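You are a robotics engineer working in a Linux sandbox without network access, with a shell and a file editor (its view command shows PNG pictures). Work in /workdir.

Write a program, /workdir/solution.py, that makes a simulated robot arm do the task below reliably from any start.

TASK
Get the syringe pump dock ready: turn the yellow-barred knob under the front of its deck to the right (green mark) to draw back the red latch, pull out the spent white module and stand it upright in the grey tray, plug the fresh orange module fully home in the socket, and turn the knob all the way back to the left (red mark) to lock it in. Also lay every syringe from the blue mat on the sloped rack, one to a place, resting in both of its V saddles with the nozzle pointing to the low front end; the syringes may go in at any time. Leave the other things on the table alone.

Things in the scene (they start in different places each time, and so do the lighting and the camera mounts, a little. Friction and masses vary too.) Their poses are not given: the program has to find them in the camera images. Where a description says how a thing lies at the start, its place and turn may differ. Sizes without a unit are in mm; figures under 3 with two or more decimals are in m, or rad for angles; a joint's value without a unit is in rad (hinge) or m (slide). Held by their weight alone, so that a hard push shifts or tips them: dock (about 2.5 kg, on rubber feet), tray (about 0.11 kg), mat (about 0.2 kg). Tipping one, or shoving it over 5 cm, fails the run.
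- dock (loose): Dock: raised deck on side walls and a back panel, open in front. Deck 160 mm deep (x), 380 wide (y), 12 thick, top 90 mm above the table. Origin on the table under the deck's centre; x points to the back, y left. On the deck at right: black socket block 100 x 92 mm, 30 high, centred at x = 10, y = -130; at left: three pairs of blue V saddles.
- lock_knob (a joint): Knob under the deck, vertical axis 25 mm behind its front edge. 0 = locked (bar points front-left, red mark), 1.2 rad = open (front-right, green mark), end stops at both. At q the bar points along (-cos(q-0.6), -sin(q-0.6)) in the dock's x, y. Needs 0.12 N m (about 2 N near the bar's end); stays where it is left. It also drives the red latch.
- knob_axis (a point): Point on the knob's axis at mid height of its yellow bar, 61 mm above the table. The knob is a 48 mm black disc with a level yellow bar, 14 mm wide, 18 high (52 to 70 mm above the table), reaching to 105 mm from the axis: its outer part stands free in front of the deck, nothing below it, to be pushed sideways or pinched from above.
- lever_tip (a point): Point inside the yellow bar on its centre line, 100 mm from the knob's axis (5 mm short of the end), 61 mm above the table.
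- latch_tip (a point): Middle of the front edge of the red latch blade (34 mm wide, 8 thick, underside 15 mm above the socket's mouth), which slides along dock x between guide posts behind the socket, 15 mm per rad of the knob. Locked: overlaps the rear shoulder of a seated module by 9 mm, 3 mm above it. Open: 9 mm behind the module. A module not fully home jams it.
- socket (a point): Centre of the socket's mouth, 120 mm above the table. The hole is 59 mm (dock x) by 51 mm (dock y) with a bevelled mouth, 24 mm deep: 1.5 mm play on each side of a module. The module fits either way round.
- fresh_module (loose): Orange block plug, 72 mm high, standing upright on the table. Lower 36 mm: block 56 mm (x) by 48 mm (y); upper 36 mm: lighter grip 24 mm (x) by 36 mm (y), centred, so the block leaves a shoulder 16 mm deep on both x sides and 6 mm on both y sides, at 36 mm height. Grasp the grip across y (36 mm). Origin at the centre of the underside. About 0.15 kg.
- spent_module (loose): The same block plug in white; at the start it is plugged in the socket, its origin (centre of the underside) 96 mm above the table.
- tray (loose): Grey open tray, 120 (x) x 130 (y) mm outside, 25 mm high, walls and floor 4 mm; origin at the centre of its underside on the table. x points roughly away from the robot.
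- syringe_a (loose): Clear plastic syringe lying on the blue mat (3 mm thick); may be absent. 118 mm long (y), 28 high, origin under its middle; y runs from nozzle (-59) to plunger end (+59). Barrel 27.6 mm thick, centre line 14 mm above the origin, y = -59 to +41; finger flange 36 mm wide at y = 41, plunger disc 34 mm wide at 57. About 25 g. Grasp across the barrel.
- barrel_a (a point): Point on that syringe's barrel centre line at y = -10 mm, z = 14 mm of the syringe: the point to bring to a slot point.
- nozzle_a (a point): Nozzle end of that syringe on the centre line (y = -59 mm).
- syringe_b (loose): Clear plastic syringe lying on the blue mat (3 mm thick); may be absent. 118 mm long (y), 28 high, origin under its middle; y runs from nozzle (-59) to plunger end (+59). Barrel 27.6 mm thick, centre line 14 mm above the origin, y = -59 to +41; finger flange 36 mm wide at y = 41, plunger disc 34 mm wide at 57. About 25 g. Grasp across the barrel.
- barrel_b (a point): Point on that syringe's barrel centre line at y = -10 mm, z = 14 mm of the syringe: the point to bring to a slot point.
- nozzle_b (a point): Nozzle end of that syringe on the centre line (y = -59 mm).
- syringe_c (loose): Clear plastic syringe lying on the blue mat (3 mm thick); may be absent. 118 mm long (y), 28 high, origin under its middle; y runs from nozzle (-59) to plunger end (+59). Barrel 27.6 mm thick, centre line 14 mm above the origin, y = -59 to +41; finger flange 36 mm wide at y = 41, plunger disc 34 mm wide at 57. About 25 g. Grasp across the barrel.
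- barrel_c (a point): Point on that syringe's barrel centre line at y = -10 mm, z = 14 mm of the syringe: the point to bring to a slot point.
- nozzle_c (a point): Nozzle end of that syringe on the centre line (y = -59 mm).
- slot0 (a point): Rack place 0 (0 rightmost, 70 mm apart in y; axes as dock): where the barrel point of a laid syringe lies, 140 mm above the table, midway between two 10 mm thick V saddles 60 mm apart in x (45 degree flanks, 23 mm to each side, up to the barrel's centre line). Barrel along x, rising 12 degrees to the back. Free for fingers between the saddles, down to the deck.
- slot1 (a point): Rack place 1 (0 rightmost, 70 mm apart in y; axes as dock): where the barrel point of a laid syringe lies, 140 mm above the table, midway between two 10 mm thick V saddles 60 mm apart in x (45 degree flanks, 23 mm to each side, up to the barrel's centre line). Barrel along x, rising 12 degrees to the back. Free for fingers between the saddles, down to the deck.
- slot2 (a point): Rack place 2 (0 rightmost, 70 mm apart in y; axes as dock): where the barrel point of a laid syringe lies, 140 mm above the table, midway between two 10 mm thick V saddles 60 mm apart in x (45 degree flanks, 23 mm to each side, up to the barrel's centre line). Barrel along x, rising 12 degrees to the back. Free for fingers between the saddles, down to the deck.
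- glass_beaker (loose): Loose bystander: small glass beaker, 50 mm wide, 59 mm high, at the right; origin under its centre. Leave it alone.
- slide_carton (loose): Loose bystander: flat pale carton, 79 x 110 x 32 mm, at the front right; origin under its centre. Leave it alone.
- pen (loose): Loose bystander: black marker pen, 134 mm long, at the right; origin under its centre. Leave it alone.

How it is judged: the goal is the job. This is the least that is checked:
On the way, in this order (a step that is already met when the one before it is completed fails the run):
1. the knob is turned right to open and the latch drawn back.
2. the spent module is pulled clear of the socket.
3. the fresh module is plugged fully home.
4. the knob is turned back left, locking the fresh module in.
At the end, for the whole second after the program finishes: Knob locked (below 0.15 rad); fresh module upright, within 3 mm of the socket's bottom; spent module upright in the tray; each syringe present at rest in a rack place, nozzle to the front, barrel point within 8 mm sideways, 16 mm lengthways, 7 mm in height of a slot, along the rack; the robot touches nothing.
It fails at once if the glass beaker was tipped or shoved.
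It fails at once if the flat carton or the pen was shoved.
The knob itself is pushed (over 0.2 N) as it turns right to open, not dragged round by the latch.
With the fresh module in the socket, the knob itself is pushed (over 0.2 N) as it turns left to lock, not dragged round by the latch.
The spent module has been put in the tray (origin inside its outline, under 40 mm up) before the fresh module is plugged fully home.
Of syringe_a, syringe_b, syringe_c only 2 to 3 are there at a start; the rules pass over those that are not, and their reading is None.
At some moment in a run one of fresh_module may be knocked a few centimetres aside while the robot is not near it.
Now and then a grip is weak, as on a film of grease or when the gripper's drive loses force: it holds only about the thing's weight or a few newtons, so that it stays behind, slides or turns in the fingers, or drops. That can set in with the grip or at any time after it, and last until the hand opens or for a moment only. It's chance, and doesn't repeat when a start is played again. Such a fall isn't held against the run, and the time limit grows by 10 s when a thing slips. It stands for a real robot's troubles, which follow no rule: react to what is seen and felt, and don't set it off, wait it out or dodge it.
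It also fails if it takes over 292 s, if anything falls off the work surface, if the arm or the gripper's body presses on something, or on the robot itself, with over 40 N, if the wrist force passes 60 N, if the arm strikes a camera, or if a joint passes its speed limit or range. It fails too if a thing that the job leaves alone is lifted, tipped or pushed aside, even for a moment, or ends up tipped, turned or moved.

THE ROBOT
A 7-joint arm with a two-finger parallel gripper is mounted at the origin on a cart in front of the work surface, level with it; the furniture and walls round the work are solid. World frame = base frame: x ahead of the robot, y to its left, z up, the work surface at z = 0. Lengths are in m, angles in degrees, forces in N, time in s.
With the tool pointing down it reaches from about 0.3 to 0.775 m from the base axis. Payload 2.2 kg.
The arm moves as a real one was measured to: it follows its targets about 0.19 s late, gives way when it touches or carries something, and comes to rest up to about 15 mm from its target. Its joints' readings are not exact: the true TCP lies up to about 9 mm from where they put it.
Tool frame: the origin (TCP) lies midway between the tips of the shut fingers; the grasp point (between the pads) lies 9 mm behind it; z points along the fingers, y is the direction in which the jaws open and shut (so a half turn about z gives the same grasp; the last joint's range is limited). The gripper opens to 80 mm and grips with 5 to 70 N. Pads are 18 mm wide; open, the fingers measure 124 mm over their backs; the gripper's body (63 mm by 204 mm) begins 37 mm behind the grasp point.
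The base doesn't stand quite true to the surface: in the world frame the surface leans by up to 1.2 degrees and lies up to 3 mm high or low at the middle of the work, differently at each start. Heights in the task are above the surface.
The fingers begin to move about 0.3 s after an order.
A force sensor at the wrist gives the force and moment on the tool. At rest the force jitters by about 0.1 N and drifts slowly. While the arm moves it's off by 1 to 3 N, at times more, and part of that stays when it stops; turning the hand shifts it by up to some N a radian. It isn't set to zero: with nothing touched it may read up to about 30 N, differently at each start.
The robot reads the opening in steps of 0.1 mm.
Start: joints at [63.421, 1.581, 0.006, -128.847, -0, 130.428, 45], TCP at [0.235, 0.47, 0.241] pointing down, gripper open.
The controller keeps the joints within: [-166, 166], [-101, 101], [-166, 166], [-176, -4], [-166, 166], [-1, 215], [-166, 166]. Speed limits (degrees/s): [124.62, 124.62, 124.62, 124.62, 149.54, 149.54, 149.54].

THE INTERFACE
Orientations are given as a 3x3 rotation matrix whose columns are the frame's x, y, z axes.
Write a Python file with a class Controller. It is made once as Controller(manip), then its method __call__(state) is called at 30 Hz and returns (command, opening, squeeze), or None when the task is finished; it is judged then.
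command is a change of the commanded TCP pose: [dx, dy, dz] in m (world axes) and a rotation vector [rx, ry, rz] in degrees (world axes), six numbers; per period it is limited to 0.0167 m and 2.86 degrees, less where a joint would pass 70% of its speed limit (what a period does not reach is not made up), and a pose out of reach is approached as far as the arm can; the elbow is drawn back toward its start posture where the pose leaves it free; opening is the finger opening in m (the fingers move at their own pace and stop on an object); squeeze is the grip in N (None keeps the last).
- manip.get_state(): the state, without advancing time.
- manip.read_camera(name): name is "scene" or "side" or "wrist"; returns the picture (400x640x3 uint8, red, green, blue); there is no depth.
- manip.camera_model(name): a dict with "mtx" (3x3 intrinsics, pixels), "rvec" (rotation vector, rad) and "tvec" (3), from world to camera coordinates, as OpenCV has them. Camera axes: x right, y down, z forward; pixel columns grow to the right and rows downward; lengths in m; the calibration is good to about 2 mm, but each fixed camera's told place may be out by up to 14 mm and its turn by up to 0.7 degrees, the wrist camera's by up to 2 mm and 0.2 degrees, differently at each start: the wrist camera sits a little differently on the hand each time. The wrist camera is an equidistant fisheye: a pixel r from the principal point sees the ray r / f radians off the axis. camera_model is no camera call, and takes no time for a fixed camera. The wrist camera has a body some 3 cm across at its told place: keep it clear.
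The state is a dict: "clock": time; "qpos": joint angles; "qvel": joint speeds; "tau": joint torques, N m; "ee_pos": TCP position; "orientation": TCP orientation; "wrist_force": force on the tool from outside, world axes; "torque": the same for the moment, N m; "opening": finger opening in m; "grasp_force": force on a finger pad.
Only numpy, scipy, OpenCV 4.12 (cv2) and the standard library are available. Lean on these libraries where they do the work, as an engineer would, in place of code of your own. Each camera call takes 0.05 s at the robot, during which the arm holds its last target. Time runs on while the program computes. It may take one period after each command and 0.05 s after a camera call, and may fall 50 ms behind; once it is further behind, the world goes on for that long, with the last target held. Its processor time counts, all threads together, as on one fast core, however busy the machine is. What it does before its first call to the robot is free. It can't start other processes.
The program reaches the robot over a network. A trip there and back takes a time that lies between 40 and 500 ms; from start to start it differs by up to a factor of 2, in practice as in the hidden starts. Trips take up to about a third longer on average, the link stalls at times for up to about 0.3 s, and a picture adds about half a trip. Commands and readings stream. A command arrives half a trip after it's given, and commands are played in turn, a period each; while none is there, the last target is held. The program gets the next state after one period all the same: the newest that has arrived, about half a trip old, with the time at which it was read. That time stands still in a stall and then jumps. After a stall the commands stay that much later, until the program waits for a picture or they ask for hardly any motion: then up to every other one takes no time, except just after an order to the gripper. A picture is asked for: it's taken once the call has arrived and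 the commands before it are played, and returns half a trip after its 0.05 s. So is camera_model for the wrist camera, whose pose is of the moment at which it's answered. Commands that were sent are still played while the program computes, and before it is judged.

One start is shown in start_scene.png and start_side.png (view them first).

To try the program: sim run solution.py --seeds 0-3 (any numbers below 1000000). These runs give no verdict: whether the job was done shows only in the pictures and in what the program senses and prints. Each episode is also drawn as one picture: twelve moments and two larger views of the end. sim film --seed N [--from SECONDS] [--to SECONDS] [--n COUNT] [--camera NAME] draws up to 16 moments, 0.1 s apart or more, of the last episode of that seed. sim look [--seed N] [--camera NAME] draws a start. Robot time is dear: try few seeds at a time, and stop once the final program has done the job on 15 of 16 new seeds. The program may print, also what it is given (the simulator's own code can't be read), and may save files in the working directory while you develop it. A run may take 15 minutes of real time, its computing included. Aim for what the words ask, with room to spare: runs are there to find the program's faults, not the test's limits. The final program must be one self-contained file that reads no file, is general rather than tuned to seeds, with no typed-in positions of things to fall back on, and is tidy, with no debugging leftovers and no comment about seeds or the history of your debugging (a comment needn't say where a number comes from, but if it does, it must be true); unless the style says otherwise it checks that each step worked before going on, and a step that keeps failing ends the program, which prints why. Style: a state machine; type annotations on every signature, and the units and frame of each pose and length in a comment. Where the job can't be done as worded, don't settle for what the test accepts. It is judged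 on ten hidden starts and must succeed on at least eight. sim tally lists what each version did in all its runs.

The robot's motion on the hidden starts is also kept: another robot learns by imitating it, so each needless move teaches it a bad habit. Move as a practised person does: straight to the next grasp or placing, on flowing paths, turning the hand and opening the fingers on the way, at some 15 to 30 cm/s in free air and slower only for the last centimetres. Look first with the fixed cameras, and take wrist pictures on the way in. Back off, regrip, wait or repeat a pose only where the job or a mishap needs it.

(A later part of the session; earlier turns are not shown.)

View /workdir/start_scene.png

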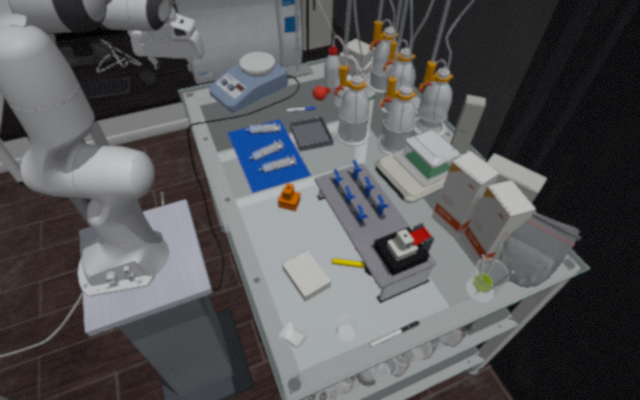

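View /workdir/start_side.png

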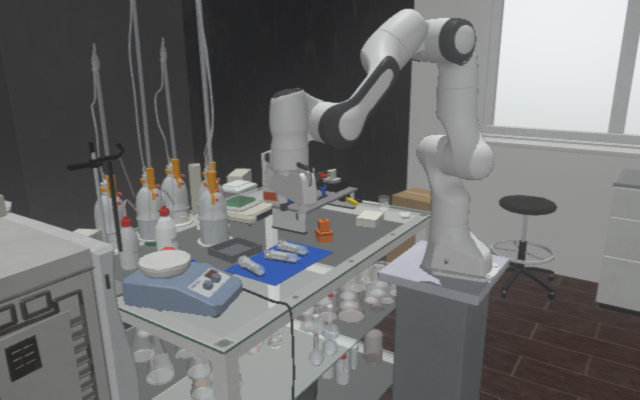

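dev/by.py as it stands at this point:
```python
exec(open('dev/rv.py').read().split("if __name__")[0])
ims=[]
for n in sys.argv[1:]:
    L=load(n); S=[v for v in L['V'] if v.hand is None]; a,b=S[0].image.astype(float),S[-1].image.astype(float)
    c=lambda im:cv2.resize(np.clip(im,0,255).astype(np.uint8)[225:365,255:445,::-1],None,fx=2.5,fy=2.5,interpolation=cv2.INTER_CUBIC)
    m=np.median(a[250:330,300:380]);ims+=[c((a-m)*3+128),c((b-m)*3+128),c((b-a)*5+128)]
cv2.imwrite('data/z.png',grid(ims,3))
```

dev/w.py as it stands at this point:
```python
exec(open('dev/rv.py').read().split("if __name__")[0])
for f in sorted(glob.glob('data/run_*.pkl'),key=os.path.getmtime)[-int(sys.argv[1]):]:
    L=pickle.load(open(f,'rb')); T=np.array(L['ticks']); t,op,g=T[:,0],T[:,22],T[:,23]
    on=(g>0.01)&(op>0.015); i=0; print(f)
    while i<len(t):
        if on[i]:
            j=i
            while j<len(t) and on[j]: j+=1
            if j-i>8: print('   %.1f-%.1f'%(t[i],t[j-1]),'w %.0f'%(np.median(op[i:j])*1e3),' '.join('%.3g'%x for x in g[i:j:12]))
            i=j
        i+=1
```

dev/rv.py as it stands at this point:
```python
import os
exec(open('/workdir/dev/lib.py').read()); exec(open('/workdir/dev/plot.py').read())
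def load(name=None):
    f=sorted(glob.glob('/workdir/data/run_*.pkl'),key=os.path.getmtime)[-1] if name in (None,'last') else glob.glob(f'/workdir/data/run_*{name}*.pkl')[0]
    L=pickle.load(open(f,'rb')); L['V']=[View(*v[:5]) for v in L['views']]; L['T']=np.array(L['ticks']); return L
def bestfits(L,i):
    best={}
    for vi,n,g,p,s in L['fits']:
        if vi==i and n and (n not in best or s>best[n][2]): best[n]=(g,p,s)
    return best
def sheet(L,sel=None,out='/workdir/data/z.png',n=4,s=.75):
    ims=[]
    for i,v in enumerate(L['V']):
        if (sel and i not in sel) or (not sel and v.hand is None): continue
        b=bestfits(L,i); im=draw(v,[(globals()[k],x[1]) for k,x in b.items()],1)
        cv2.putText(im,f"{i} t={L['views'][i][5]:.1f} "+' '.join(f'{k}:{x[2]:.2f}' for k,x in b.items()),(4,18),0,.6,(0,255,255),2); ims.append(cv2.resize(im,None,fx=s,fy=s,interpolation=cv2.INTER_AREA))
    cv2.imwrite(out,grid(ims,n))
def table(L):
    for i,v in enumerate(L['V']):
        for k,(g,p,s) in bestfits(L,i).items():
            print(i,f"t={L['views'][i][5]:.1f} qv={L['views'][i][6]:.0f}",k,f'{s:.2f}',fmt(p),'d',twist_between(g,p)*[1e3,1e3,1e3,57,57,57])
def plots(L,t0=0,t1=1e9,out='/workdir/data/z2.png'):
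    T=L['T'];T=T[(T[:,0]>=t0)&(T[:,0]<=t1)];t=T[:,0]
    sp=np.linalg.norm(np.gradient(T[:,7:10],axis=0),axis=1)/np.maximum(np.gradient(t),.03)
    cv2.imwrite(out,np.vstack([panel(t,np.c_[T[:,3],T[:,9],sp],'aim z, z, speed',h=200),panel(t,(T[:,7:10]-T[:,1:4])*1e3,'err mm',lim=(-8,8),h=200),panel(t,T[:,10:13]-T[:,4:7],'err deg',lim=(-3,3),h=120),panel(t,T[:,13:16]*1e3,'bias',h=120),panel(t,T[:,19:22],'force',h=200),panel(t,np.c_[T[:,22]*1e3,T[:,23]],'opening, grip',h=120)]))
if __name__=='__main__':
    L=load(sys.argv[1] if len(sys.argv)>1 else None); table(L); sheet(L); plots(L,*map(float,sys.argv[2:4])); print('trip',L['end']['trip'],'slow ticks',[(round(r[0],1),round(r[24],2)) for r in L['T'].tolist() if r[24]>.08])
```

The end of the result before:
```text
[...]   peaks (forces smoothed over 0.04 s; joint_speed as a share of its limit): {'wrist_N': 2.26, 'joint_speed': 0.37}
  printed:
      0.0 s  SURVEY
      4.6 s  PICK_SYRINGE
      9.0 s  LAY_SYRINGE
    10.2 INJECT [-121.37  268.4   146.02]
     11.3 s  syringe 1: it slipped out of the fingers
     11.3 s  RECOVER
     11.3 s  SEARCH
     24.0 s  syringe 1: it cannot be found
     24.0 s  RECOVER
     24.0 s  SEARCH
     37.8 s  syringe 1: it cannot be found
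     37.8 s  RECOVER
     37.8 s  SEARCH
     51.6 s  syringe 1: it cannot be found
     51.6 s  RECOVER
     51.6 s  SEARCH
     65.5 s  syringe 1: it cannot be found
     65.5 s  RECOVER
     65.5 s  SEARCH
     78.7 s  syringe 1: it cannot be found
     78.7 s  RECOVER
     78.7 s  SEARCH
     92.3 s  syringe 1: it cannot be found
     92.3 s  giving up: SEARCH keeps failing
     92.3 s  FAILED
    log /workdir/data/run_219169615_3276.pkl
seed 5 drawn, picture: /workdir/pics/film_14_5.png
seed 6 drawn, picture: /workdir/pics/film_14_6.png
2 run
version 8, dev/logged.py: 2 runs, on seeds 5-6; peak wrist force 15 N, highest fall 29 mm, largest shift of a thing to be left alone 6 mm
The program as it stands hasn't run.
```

```bash
cd /workdir && cat > dev/raw.py <<'E'
exec(open('dev/rv.py').read().split("if __name__")[0])
L=load(sys.argv[1]); sel=list(map(int,sys.argv[2:])); ims=[]
for i in sel:
    v=L['V'][i]; b=bestfits(L,i); im=draw(v,[(globals()[k],x[1]) for k,x in b.items()],1,gam=1)
    cv2.putText(im,f"{i} t={L['views'][i][5]:.1f} "+' '.join(f'{k}:{x[2]:.2f}' for k,x in b.items()),(4,18),0,.6,(0,255,255),2); ims.append(im)
cv2.imwrite('data/z.png',grid(ims,3))
E
python3 dev/raw.py 219169615 2 3 4 5 6 7; cp data/z.png data/a.png; python3 dev/rv.py 219231471 | cut -c1-100 | head -60;  python3 dev/raw.py 219231471 2 3 4 5 8 9 10 11 12
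```

View /workdir/data/a.png

View /workdir/data/z.png

```text
0 t=0.0 qv=0 DOCK 0.81 [ 563.3  -126.18   -0.22] [-7.66  0.08  0.02] d [-1.89 -0.53 -0.22  0.02  0.0
0 t=0.0 qv=0 TRAY 0.83 [618.92 306.76  -0.46] [-5.16 -0.01  0.01] d [-3.08 -1.24 -0.24  0.01 -0.01 -
0 t=0.0 qv=0 FRESH 0.85 [468.35 -43.04  -0.33] [78.12 -0.07 -0.11] d [-1.25  0.58 -0.33 -0.11 -0.07 
0 t=0.0 qv=0 SYRINGE 0.95 [443.48 164.54  16.92] [-143.32   -0.02   -0.01] d [ 2.35 -2.39 -0.08 -0.0
1 t=4.8 qv=7 DOCK 0.82 [ 575.7  -127.21    1.24] [-7.72 -0.95  0.49] d [ 3.53 -0.44  1.47  0.49 -1.0
2 t=7.6 qv=2 SYRINGE 0.98 [436.91 255.3   24.13] [32.21 -2.29 -0.01] d [ 2.19  4.9   5.91  0.21 -1.2
3 t=13.3 qv=0 SYRINGE 0.89 [423.42 -11.82  14.23] [-141.2    3.8   -1.6] d [-1.51  3.36 -1.98 -1.55 
4 t=16.3 qv=0 SYRINGE 0.59 [418.56  -5.18  16.33] [-139.7     3.25   -0.35] d [-2.16 -1.31 -1.55  0.
5 t=20.2 qv=2 SYRINGE 0.66 [420.15  -5.67  17.25] [-140.86    3.91    0.28] d [ 2.68 -0.17  0.48  0.
6 t=25.6 qv=3 SYRINGE 0.74 [ 550.33 -109.5   155.81] [-33.16 -16.6  -13.61] d [-1.91  0.39 -2.37  0.
6 t=25.6 qv=3 DOCK 0.83 [ 573.48 -123.22    0.76] [-7.93 -0.83  0.44] d [-2.75  3.65 -0.47 -0.05  0.
7 t=27.3 qv=3 DOCK 0.78 [ 572.17 -124.13   -0.04] [-7.76 -0.82  0.47] d [-1.18 -1.09 -0.77  0.03  0.
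7 t=27.3 qv=3 SYRINGE 0.71 [ 586.71 -127.69  144.69] [ -7.48 -14.64 -22.89] d [-1.65 -0.    0.14  0.
8 t=32.1 qv=1 SYRINGE 0.95 [466.98 341.32  25.79] [-5.92 -1.89  0.28] d [ 1.54 -2.21  6.28  0.09 -0.
9 t=37.0 qv=3 SYRINGE 0.86 [574.6  -57.33 192.78] [-7.07 -9.73 -0.05] d [-0.36 -1.33  0.31  0.36  0.
9 t=37.0 qv=3 DOCK 0.83 [ 577.47 -126.41    1.29] [-7.71 -1.15  0.63] d [ 5.58 -1.54  1.26  0.16 -0.
10 t=39.3 qv=1 SYRINGE 0.85 [ 631.88 -175.     24.97] [ 76.47 -17.74   4.8 ] d [  3.97  -4.67   7.88
11 t=40.6 qv=1 SYRINGE 0.85 [ 592.83 -187.12   29.68] [-7.95 -2.9   0.92] d [ 1.17 -7.64 12.62  1.21
12 t=42.4 qv=1 SYRINGE 0.45 [584.52 -58.57 121.2 ] [-8.14 19.77 -1.96] d [ 3.62  1.15 16.31 -2.25 19
13 t=44.7 qv=3 SYRINGE 0.62 [ 568.2  -319.93   13.95] [177.66  27.22 -10.89] d [ -2.22   5.99   1.72
14 t=48.1 qv=5 SYRINGE 1.00 [455.46 165.64  19.55] [-143.92    7.93    3.86] d [ -5.24  -1.59   2.72
15 t=49.7 qv=3 SYRINGE 0.42 [670.3  246.36   4.27] [ -5.84 -15.5    0.01] d [ -0.58  -1.96 -16.7    
16 t=52.3 qv=1 SYRINGE 0.52 [560.16 -55.45 126.99] [-7.45 -9.93 -1.81] d [13.95  1.63 19.9  -1.57 -9
17 t=53.5 qv=2 SYRINGE 0.58 [568.5  -56.42 127.2 ] [-6.8  11.23  6.09] d [ -3.35   0.63 -14.86   6.7
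18 t=55.7 qv=1 SYRINGE 0.66 [583.65 -57.89 122.8 ] [-7.29 -8.64  1.63] d [ 2.65  1.66 17.91  1.82 -8
19 t=57.9 qv=3 SYRINGE 0.61 [ 569.29 -320.33   11.67] [176.61  22.83  -8.88] d [-3.31  6.38 -0.56 -8
20 t=61.5 qv=5 SYRINGE 0.97 [452.23 163.16  19.92] [-143.99   16.74   -8.5 ] d [ 1.83 -4.    3.09 -9
21 t=63.1 qv=3 SYRINGE 0.49 [651.79 256.55  15.2 ] [-4.84 -9.56  1.41] d [-2.04  0.51 -5.78  1.82 -9
22 t=65.7 qv=1 DOCK 0.81 [ 577.54 -126.72    0.92] [-7.71 -1.12  0.6 ] d [ 0.1  -0.3  -0.37 -0.03  0
22 t=65.7 qv=1 SYRINGE 0.48 [574.54 -55.5  129.9 ] [-6.99 -5.96  5.17] d [3.85 0.94 6.57 3.56 2.69 0
23 t=67.3 qv=1 SYRINGE 0.57 [568.07 -56.22 127.6 ] [-7.07  8.56 -4.43] d [ -3.09   0.73 -14.03  -3.8
24 t=68.3 qv=1 SYRINGE 0.49 [560.05 -55.55 126.18] [-7.34 -9.36 -8.12] d [13.05  1.6  19.53 -7.84 -9
25 t=70.2 qv=1 SYRINGE 0.62 [583.68 -57.89 122.67] [-7.32 -8.16  5.37] d [ 2.67  1.66 18.12  5.52 -7
26 t=72.5 qv=3 SYRINGE 0.70 [ 521.15 -276.43  -16.67] [-99.39  -8.55   3.58] d [  2.18   5.1  -28.68
27 t=76.0 qv=5 SYRINGE 0.91 [459.19 168.65  22.02] [-143.14    0.56    0.8 ] d [-6.16 -2.08  5.67  0
28 t=77.6 qv=3 SYRINGE 0.40 [640.99 265.63  28.29] [176.19  -3.87  -8.37] d [-2.27  0.07  7.92 -8.45
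29 t=80.3 qv=1 DOCK 0.82 [ 577.51 -126.76    0.82] [-7.7  -1.11  0.61] d [-0.03 -0.04 -0.1   0.01  0
29 t=80.3 qv=1 SYRINGE 0.45 [579.59 -56.4  134.36] [ -7.49 -13.05   4.02] d [ 2.24 -0.99  5.37  4.3 
30 t=82.0 qv=1 SYRINGE 0.54 [562.53 -55.96 131.2 ] [ -7.63 -11.44  -7.22] d [ 13.9    0.91  24.65  -
31 t=83.1 qv=1 SYRINGE 0.57 [ 648.4  -120.85    3.7 ] [-98.55  -9.1  -23.63] d [  0.68   1.68 -12.85
32 t=84.9 qv=1 SYRINGE 0.65 [583.6  -57.78 122.85] [-7.58 -8.71  8.31] d [ 2.58  1.76 18.37  8.43 -8
33 t=87.3 qv=3 SYRINGE 0.62 [ 558.81 -315.12   18.24] [-178.64   27.84   -1.87] d [ 7.24  0.8   6.33
34 t=90.8 qv=5 SYRINGE 1.00 [452.32 162.68  22.11] [-144.55   19.15   -7.57] d [ 0.74 -5.71  5.78 -8
35 t=92.7 qv=3 SYRINGE 0.49 [651.88 256.21  14.42] [-5.21 -9.64 -0.38] d [-1.91  0.19 -5.91  0.03 -9
36 t=95.3 qv=1 DOCK 0.82 [ 577.54 -126.64    0.88] [-7.69 -1.11  0.62] d [0.02 0.12 0.06 0.01 0.01 0
36 t=95.3 qv=1 SYRINGE 0.61 [565.63 -55.87 137.9 ] [ -7.62 -12.28   3.91] d [12.38  1.18 13.3  -4.38
37 t=96.9 qv=1 SYRINGE 0.59 [ 593.72 -183.33   14.47] [-21.88   6.94  -5.49] d [ 1.49 -3.74 -2.15 -5
38 t=98.0 qv=1 SYRINGE 0.50 [619.56 -90.72 117.61] [-76.06 -13.98 -11.56] d [ -3.96   0.87  10.98 -1
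39 t=99.9 qv=1 SYRINGE 0.70 [580.92 -58.27 138.27] [-8.14 -8.29  2.8 ] d [ 2.92 -1.22 -1.29  2.91 -8
40 t=102.4 qv=3 SYRINGE 0.67 [ 518.4 -273.3    1.2] [-92.89 -10.61   1.28] d [ -0.93   2.29 -10.76  
41 t=105.8 qv=5 SYRINGE 0.91 [459.81 168.48  22.91] [-143.35    0.57    1.75] d [-6.53 -1.54  6.44  
42 t=107.4 qv=3 SYRINGE 0.43 [640.82 265.81  28.19] [175.93  -5.97  -7.8 ] d [-2.1  -0.12  7.71 -7.9
43 t=110.2 qv=0 DOCK 0.80 [ 578.04 -125.49    0.88] [-7.58 -1.11  0.74] d [ 0.34  1.2  -0.02  0.13 -
43 t=110.2 qv=0 SYRINGE 0.65 [566.63 -55.2  139.16] [ -7.41 -12.48  -4.25] d [ 1.94 -0.65  0.65 -6.8
44 t=113.9 qv=0 SYRINGE 0.71 [577.31 -52.92 195.81] [ -8.51 -49.05  -1.92] d [2.93 0.04 5.17 0.8  5.
44 t=113.9 qv=0 DOCK 0.76 [ 577.82 -126.36    1.22] [-7.72 -1.16  0.59] d [-0.1  -0.88  0.36 -0.15 -
45 t=116.9 qv=4 SYRINGE 0.74 [437.28 248.6   64.68] [30.28  0.13 -0.94] d [-0.07  0.06 -0.03  0.26  
46 t=118.3 qv=2 SYRINGE 0.96 [418.36 236.59  49.21] [92.   -0.81 -7.77] d [ 2.79 13.25 -0.06 -5.78  
47 t=123.9 qv=2 SYRINGE 0.88 [453.58 239.99  23.89] [30.61 -2.41  3.02] d [  1.2   -7.59 -26.61  10.
48 t=126.0 qv=0 SYRINGE 0.93 [454.37 238.79  24.4 ] [30.56 -2.31 -5.94] d [ 0.09 -1.4   0.59 -8.91
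```

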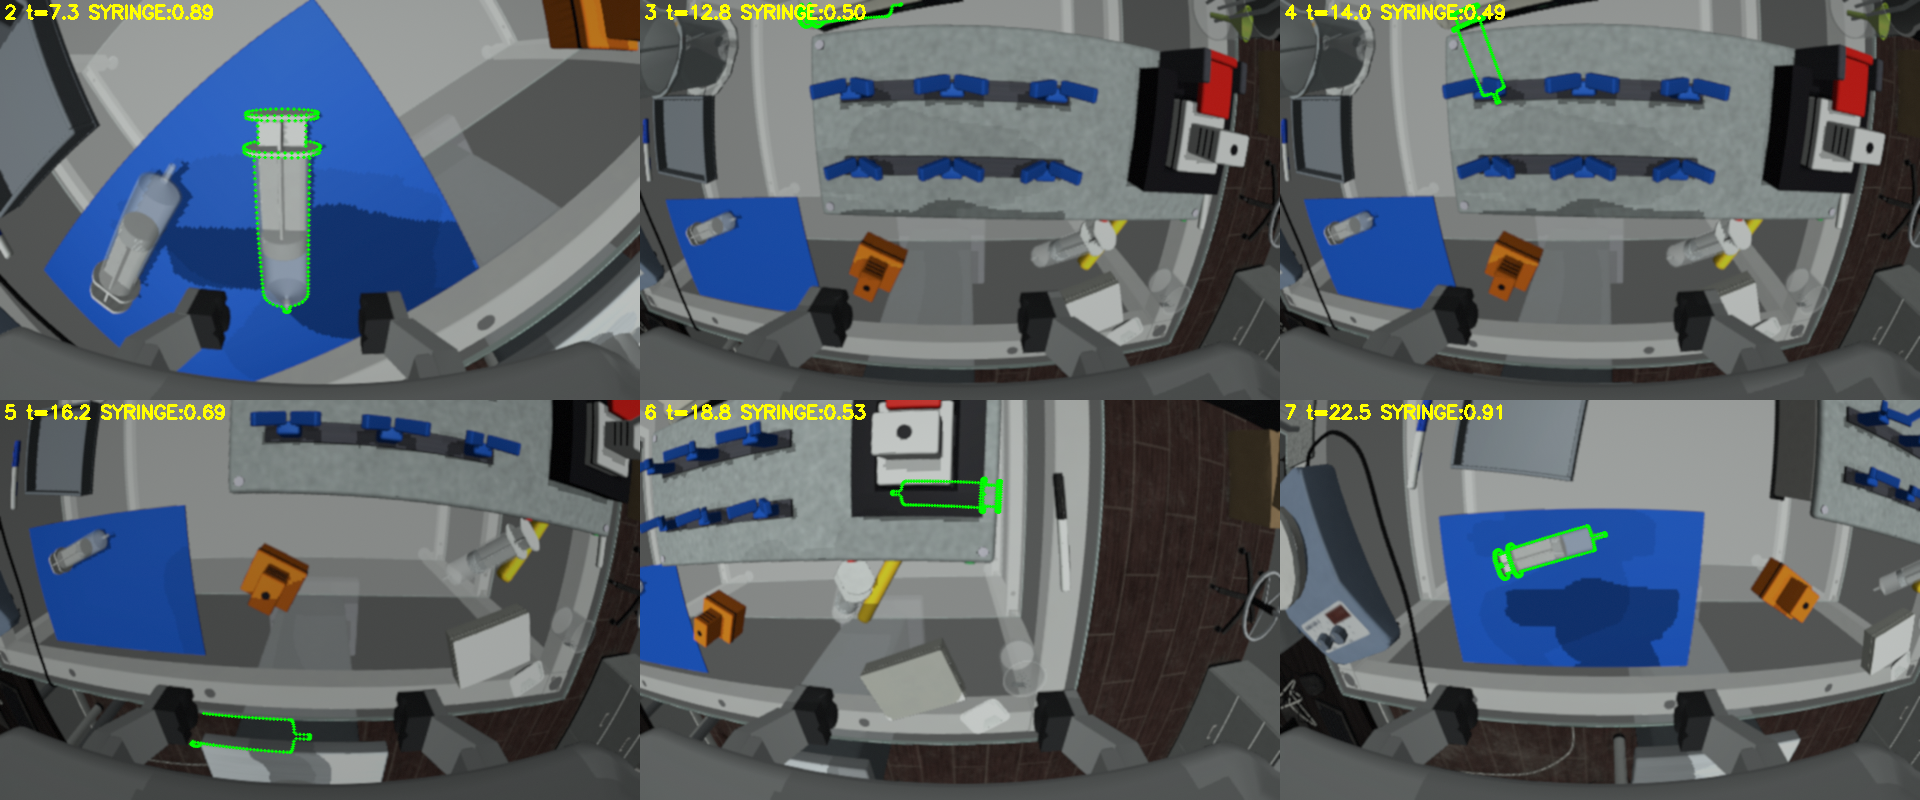

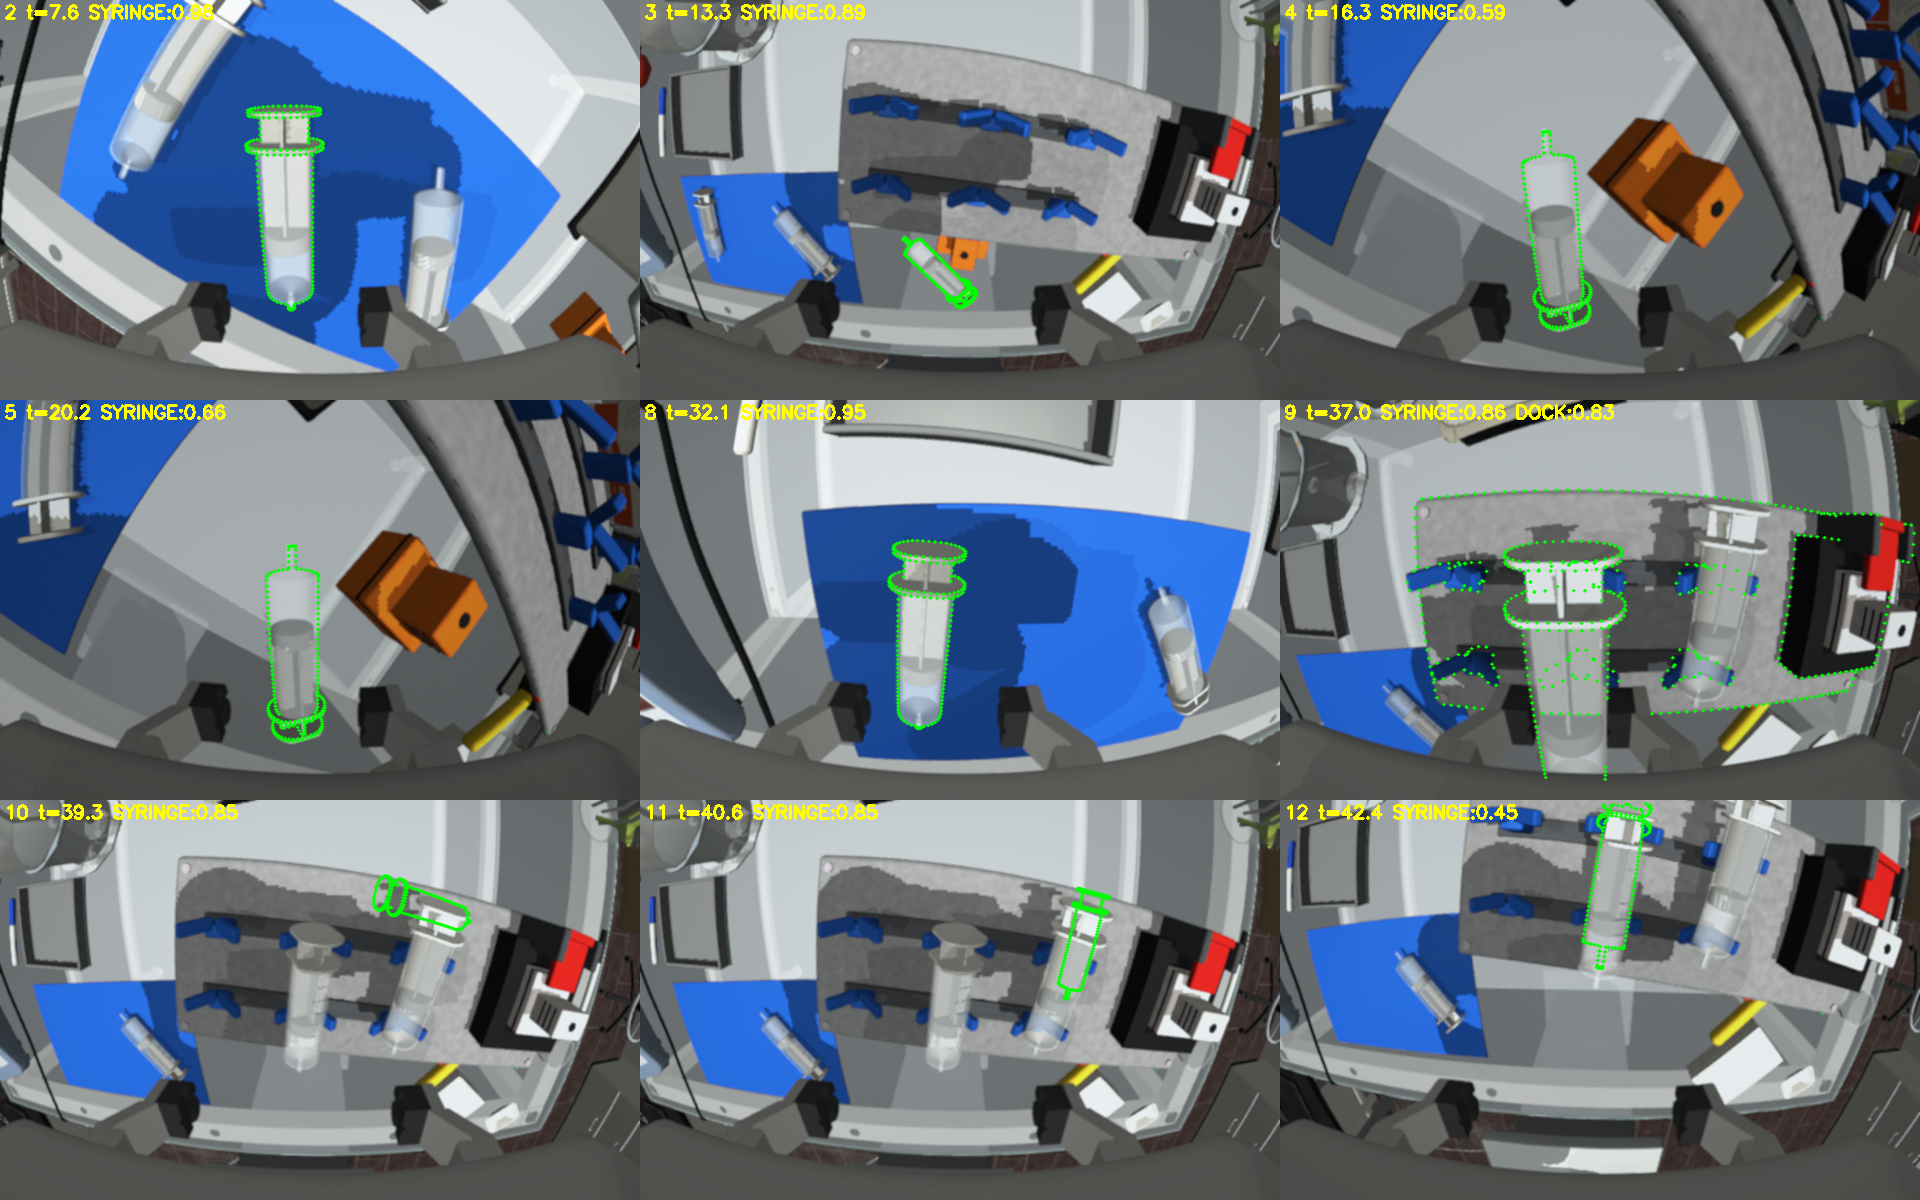

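```bash
cd /workdir && cat > dev/q.py <<'E'
exec(open('dev/rv.py').read().split("if __name__")[0])
L=load(sys.argv[1]); T=L['T']; t0,t1=map(float,sys.argv[2:4])
for r in T[(T[:,0]>t0)&(T[:,0]<t1)][::int(sys.argv[4])]: print('%.2f'%r[0],np.round(r[1:4]*1e3),np.round(r[4:7]),np.round(r[7:10]*1e3),np.round(r[10:13]),'q',np.round(r[25:32]),'F',np.round(r[19:22],1),'%.0f %.0f'%(r[22]*1e3,r[23]))
E
python3 dev/q.py 219231471 22 27 6; python3 dev/raw.py 219231471 6 43 44 45 46 47; python3 dev/by.py 2>/dev/null; python3 dev/raw.py 219231471 6 43 44 45 46 47
```

View /workdir/data/z.png

View /workdir/pics/film_14_6.png

```text
22.02 [426.  -6.  13.] [ 39.  -4. -24.] [425.  -6.  17.] [ 39.  -4. -24.] q [  -8.   22.    4. -144. -107.  163.  107.] F [-0. -0.  0.] 31 0
22.23 [426.  -6.  14.] [ 39.  -4. -24.] [425.  -6.  17.] [ 39.  -4. -24.] q [  -9.   22.    4. -144. -107.  163.  107.] F [-0.1  0.2  0.4] 26 25
22.42 [426.  -6.  32.] [ 39.  -4. -24.] [425.  -6.  17.] [ 39.  -4. -24.] q [  -9.   22.    5. -144. -107.  163.  107.] F [-0.2  0.2  0.2] 26 25
22.62 [427.  -7.  64.] [ 41.  -4. -24.] [427.  -6.  19.] [ 39.  -4. -24.] q [  -9.   22.    5. -144. -106.  163.  106.] F [-0.6 -0.2 -0.7] 26 25
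22.82 [434. -13. 106.] [ 47.  -3. -23.] [435.  -6.  37.] [ 39.  -4. -24.] q [  -9.   19.    5. -144. -100.  164.   99.] F [ 0.1  0.3 -1.1] 26 25
23.02 [445. -23. 141.] [ 57.  -2. -21.] [444.  -7.  73.] [ 42.  -3. -23.] q [ -10.   13.    5. -147.  -88.  166.   83.] F [-0.3  1.4 -1.2] 26 25
23.23 [458. -34. 164.] [ 70.  -0. -19.] [450. -15. 110.] [ 48.  -2. -23.] q [ -12.    6.    5. -150.  -75.  168.   62.] F [-0.9  0.2  0.3] 26 25
23.42 [472. -45. 180.] [ 83.   2. -16.] [453. -22. 127.] [ 54.  -1. -22.] q [ -13.    3.    5. -152.  -63.  170.   44.] F [-0.7 -0.1 -0. ] 26 25
23.62 [486. -57. 188.] [ 96.   3. -14.] [459. -28. 139.] [ 61.  -0. -20.] q [ -14.    2.    6. -153.  -49.  170.   24.] F [-2.3 -0.1 -0.2] 26 25
23.81 [501. -70. 190.] [109.   5. -12.] [466. -35. 147.] [ 68.   1. -19.] q [ -14.    1.    6. -153.  -36.  170.    4.] F [-1.8 -0.2 -1.4] 26 25
24.02 [515. -82. 190.] [123.   7.  -9.] [472. -43. 152.] [ 78.   3. -18.] q [ -14.    1.    6. -153.  -24.  170.  -18.] F [-2.1 -1.   0.1] 26 25
24.22 [530. -94. 190.] [136.   8.  -7.] [482. -53. 159.] [ 90.   5. -17.] q [ -15.    1.    7. -152.  -15.  170.  -39.] F [-1.8 -1.7 -0.2] 26 25
24.42 [ 544. -106.  190.] [150.  10.  -4.] [495. -65. 161.] [103.   8. -16.] q [ -16.    3.    8. -150.   -9.  170.  -59.] F [-1.9 -0.8 -0.1] 26 25
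24.62 [ 558. -118.  190.] [163.  12.  -2.] [510. -78. 160.] [117.  11. -14.] q [ -19.    5.    9. -147.   -5.  170.  -78.] F [-1.6 -1.5 -0.9] 26 25
24.82 [ 566. -125.  190.] [170.  13.  -1.] [524. -90. 160.] [130.  14. -12.] q [ -22.    7.   12. -144.   -2.  169.  -95.] F [-1.4 -1.6 -0.9] 26 25
25.02 [ 569. -126.  190.] [172.  13.  -1.] [ 536. -101.  159.] [141.  16. -11.] q [ -25.    9.   14. -142.    1.  169. -110.] F [-1.4 -2.4  0.4] 26 25
25.22 [ 569. -126.  190.] [172.  13.  -1.] [ 543. -107.  158.] [146.  17. -10.] q [ -27.   11.   16. -140.    2.  169. -118.] F [-1.3 -3.3  0.2] 26 25
25.68 [ 569. -126.  188.] [172.  13.  -0.] [ 545. -108.  157.] [148.  17. -10.] q [ -27.   11.   16. -140.    4.  169. -121.] F [-0.1  0.1  0.1] 26 25
25.88 [ 569. -125.  172.] [173.  13.  -0.] [ 545. -108.  157.] [150.  17.  -9.] q [ -27.   11.   16. -139.    4.  169. -122.] F [-0.5  0.1 -0.1] 26 25
26.08 [ 573. -125.  156.] [173.  13.  -0.] [ 557. -112.  170.] [161.  16.  -5.] q [ -27.   11.   15. -136.    1.  163. -131.] F [-0.8 -0.2  0.9] 26 25
26.28 [ 574. -126.  149.] [173.  13.  -0.] [ 570. -123.  171.] [171.  16.  -1.] q [ -27.   13.   14. -132.   -2.  160. -138.] F [ 0.3 -0.   1.9] 26 25
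26.48 [ 575. -126.  144.] [173.  13.  -0.] [ 572. -126.  154.] [173.  14.  -1.] q [ -26.   16.   13. -131.   -3.  160. -139.] F [ 0.7 -0.8 -0.7] 26 25
26.68 [ 575. -126.  144.] [173.  13.  -0.] [ 574. -126.  147.] [173.  14.  -0.] q [ -25.   17.   12. -130.   -4.  160. -139.] F [-0.5 -0.7  1.9] 26 25
26.88 [ 575. -126.  144.] [173.  13.  -0.] [ 576. -126.  147.] [174.  14.  -0.] q [ -24.   17.   11. -130.   -4.  160. -139.] F [-1.4 -0.9  2.7] 26 25
```

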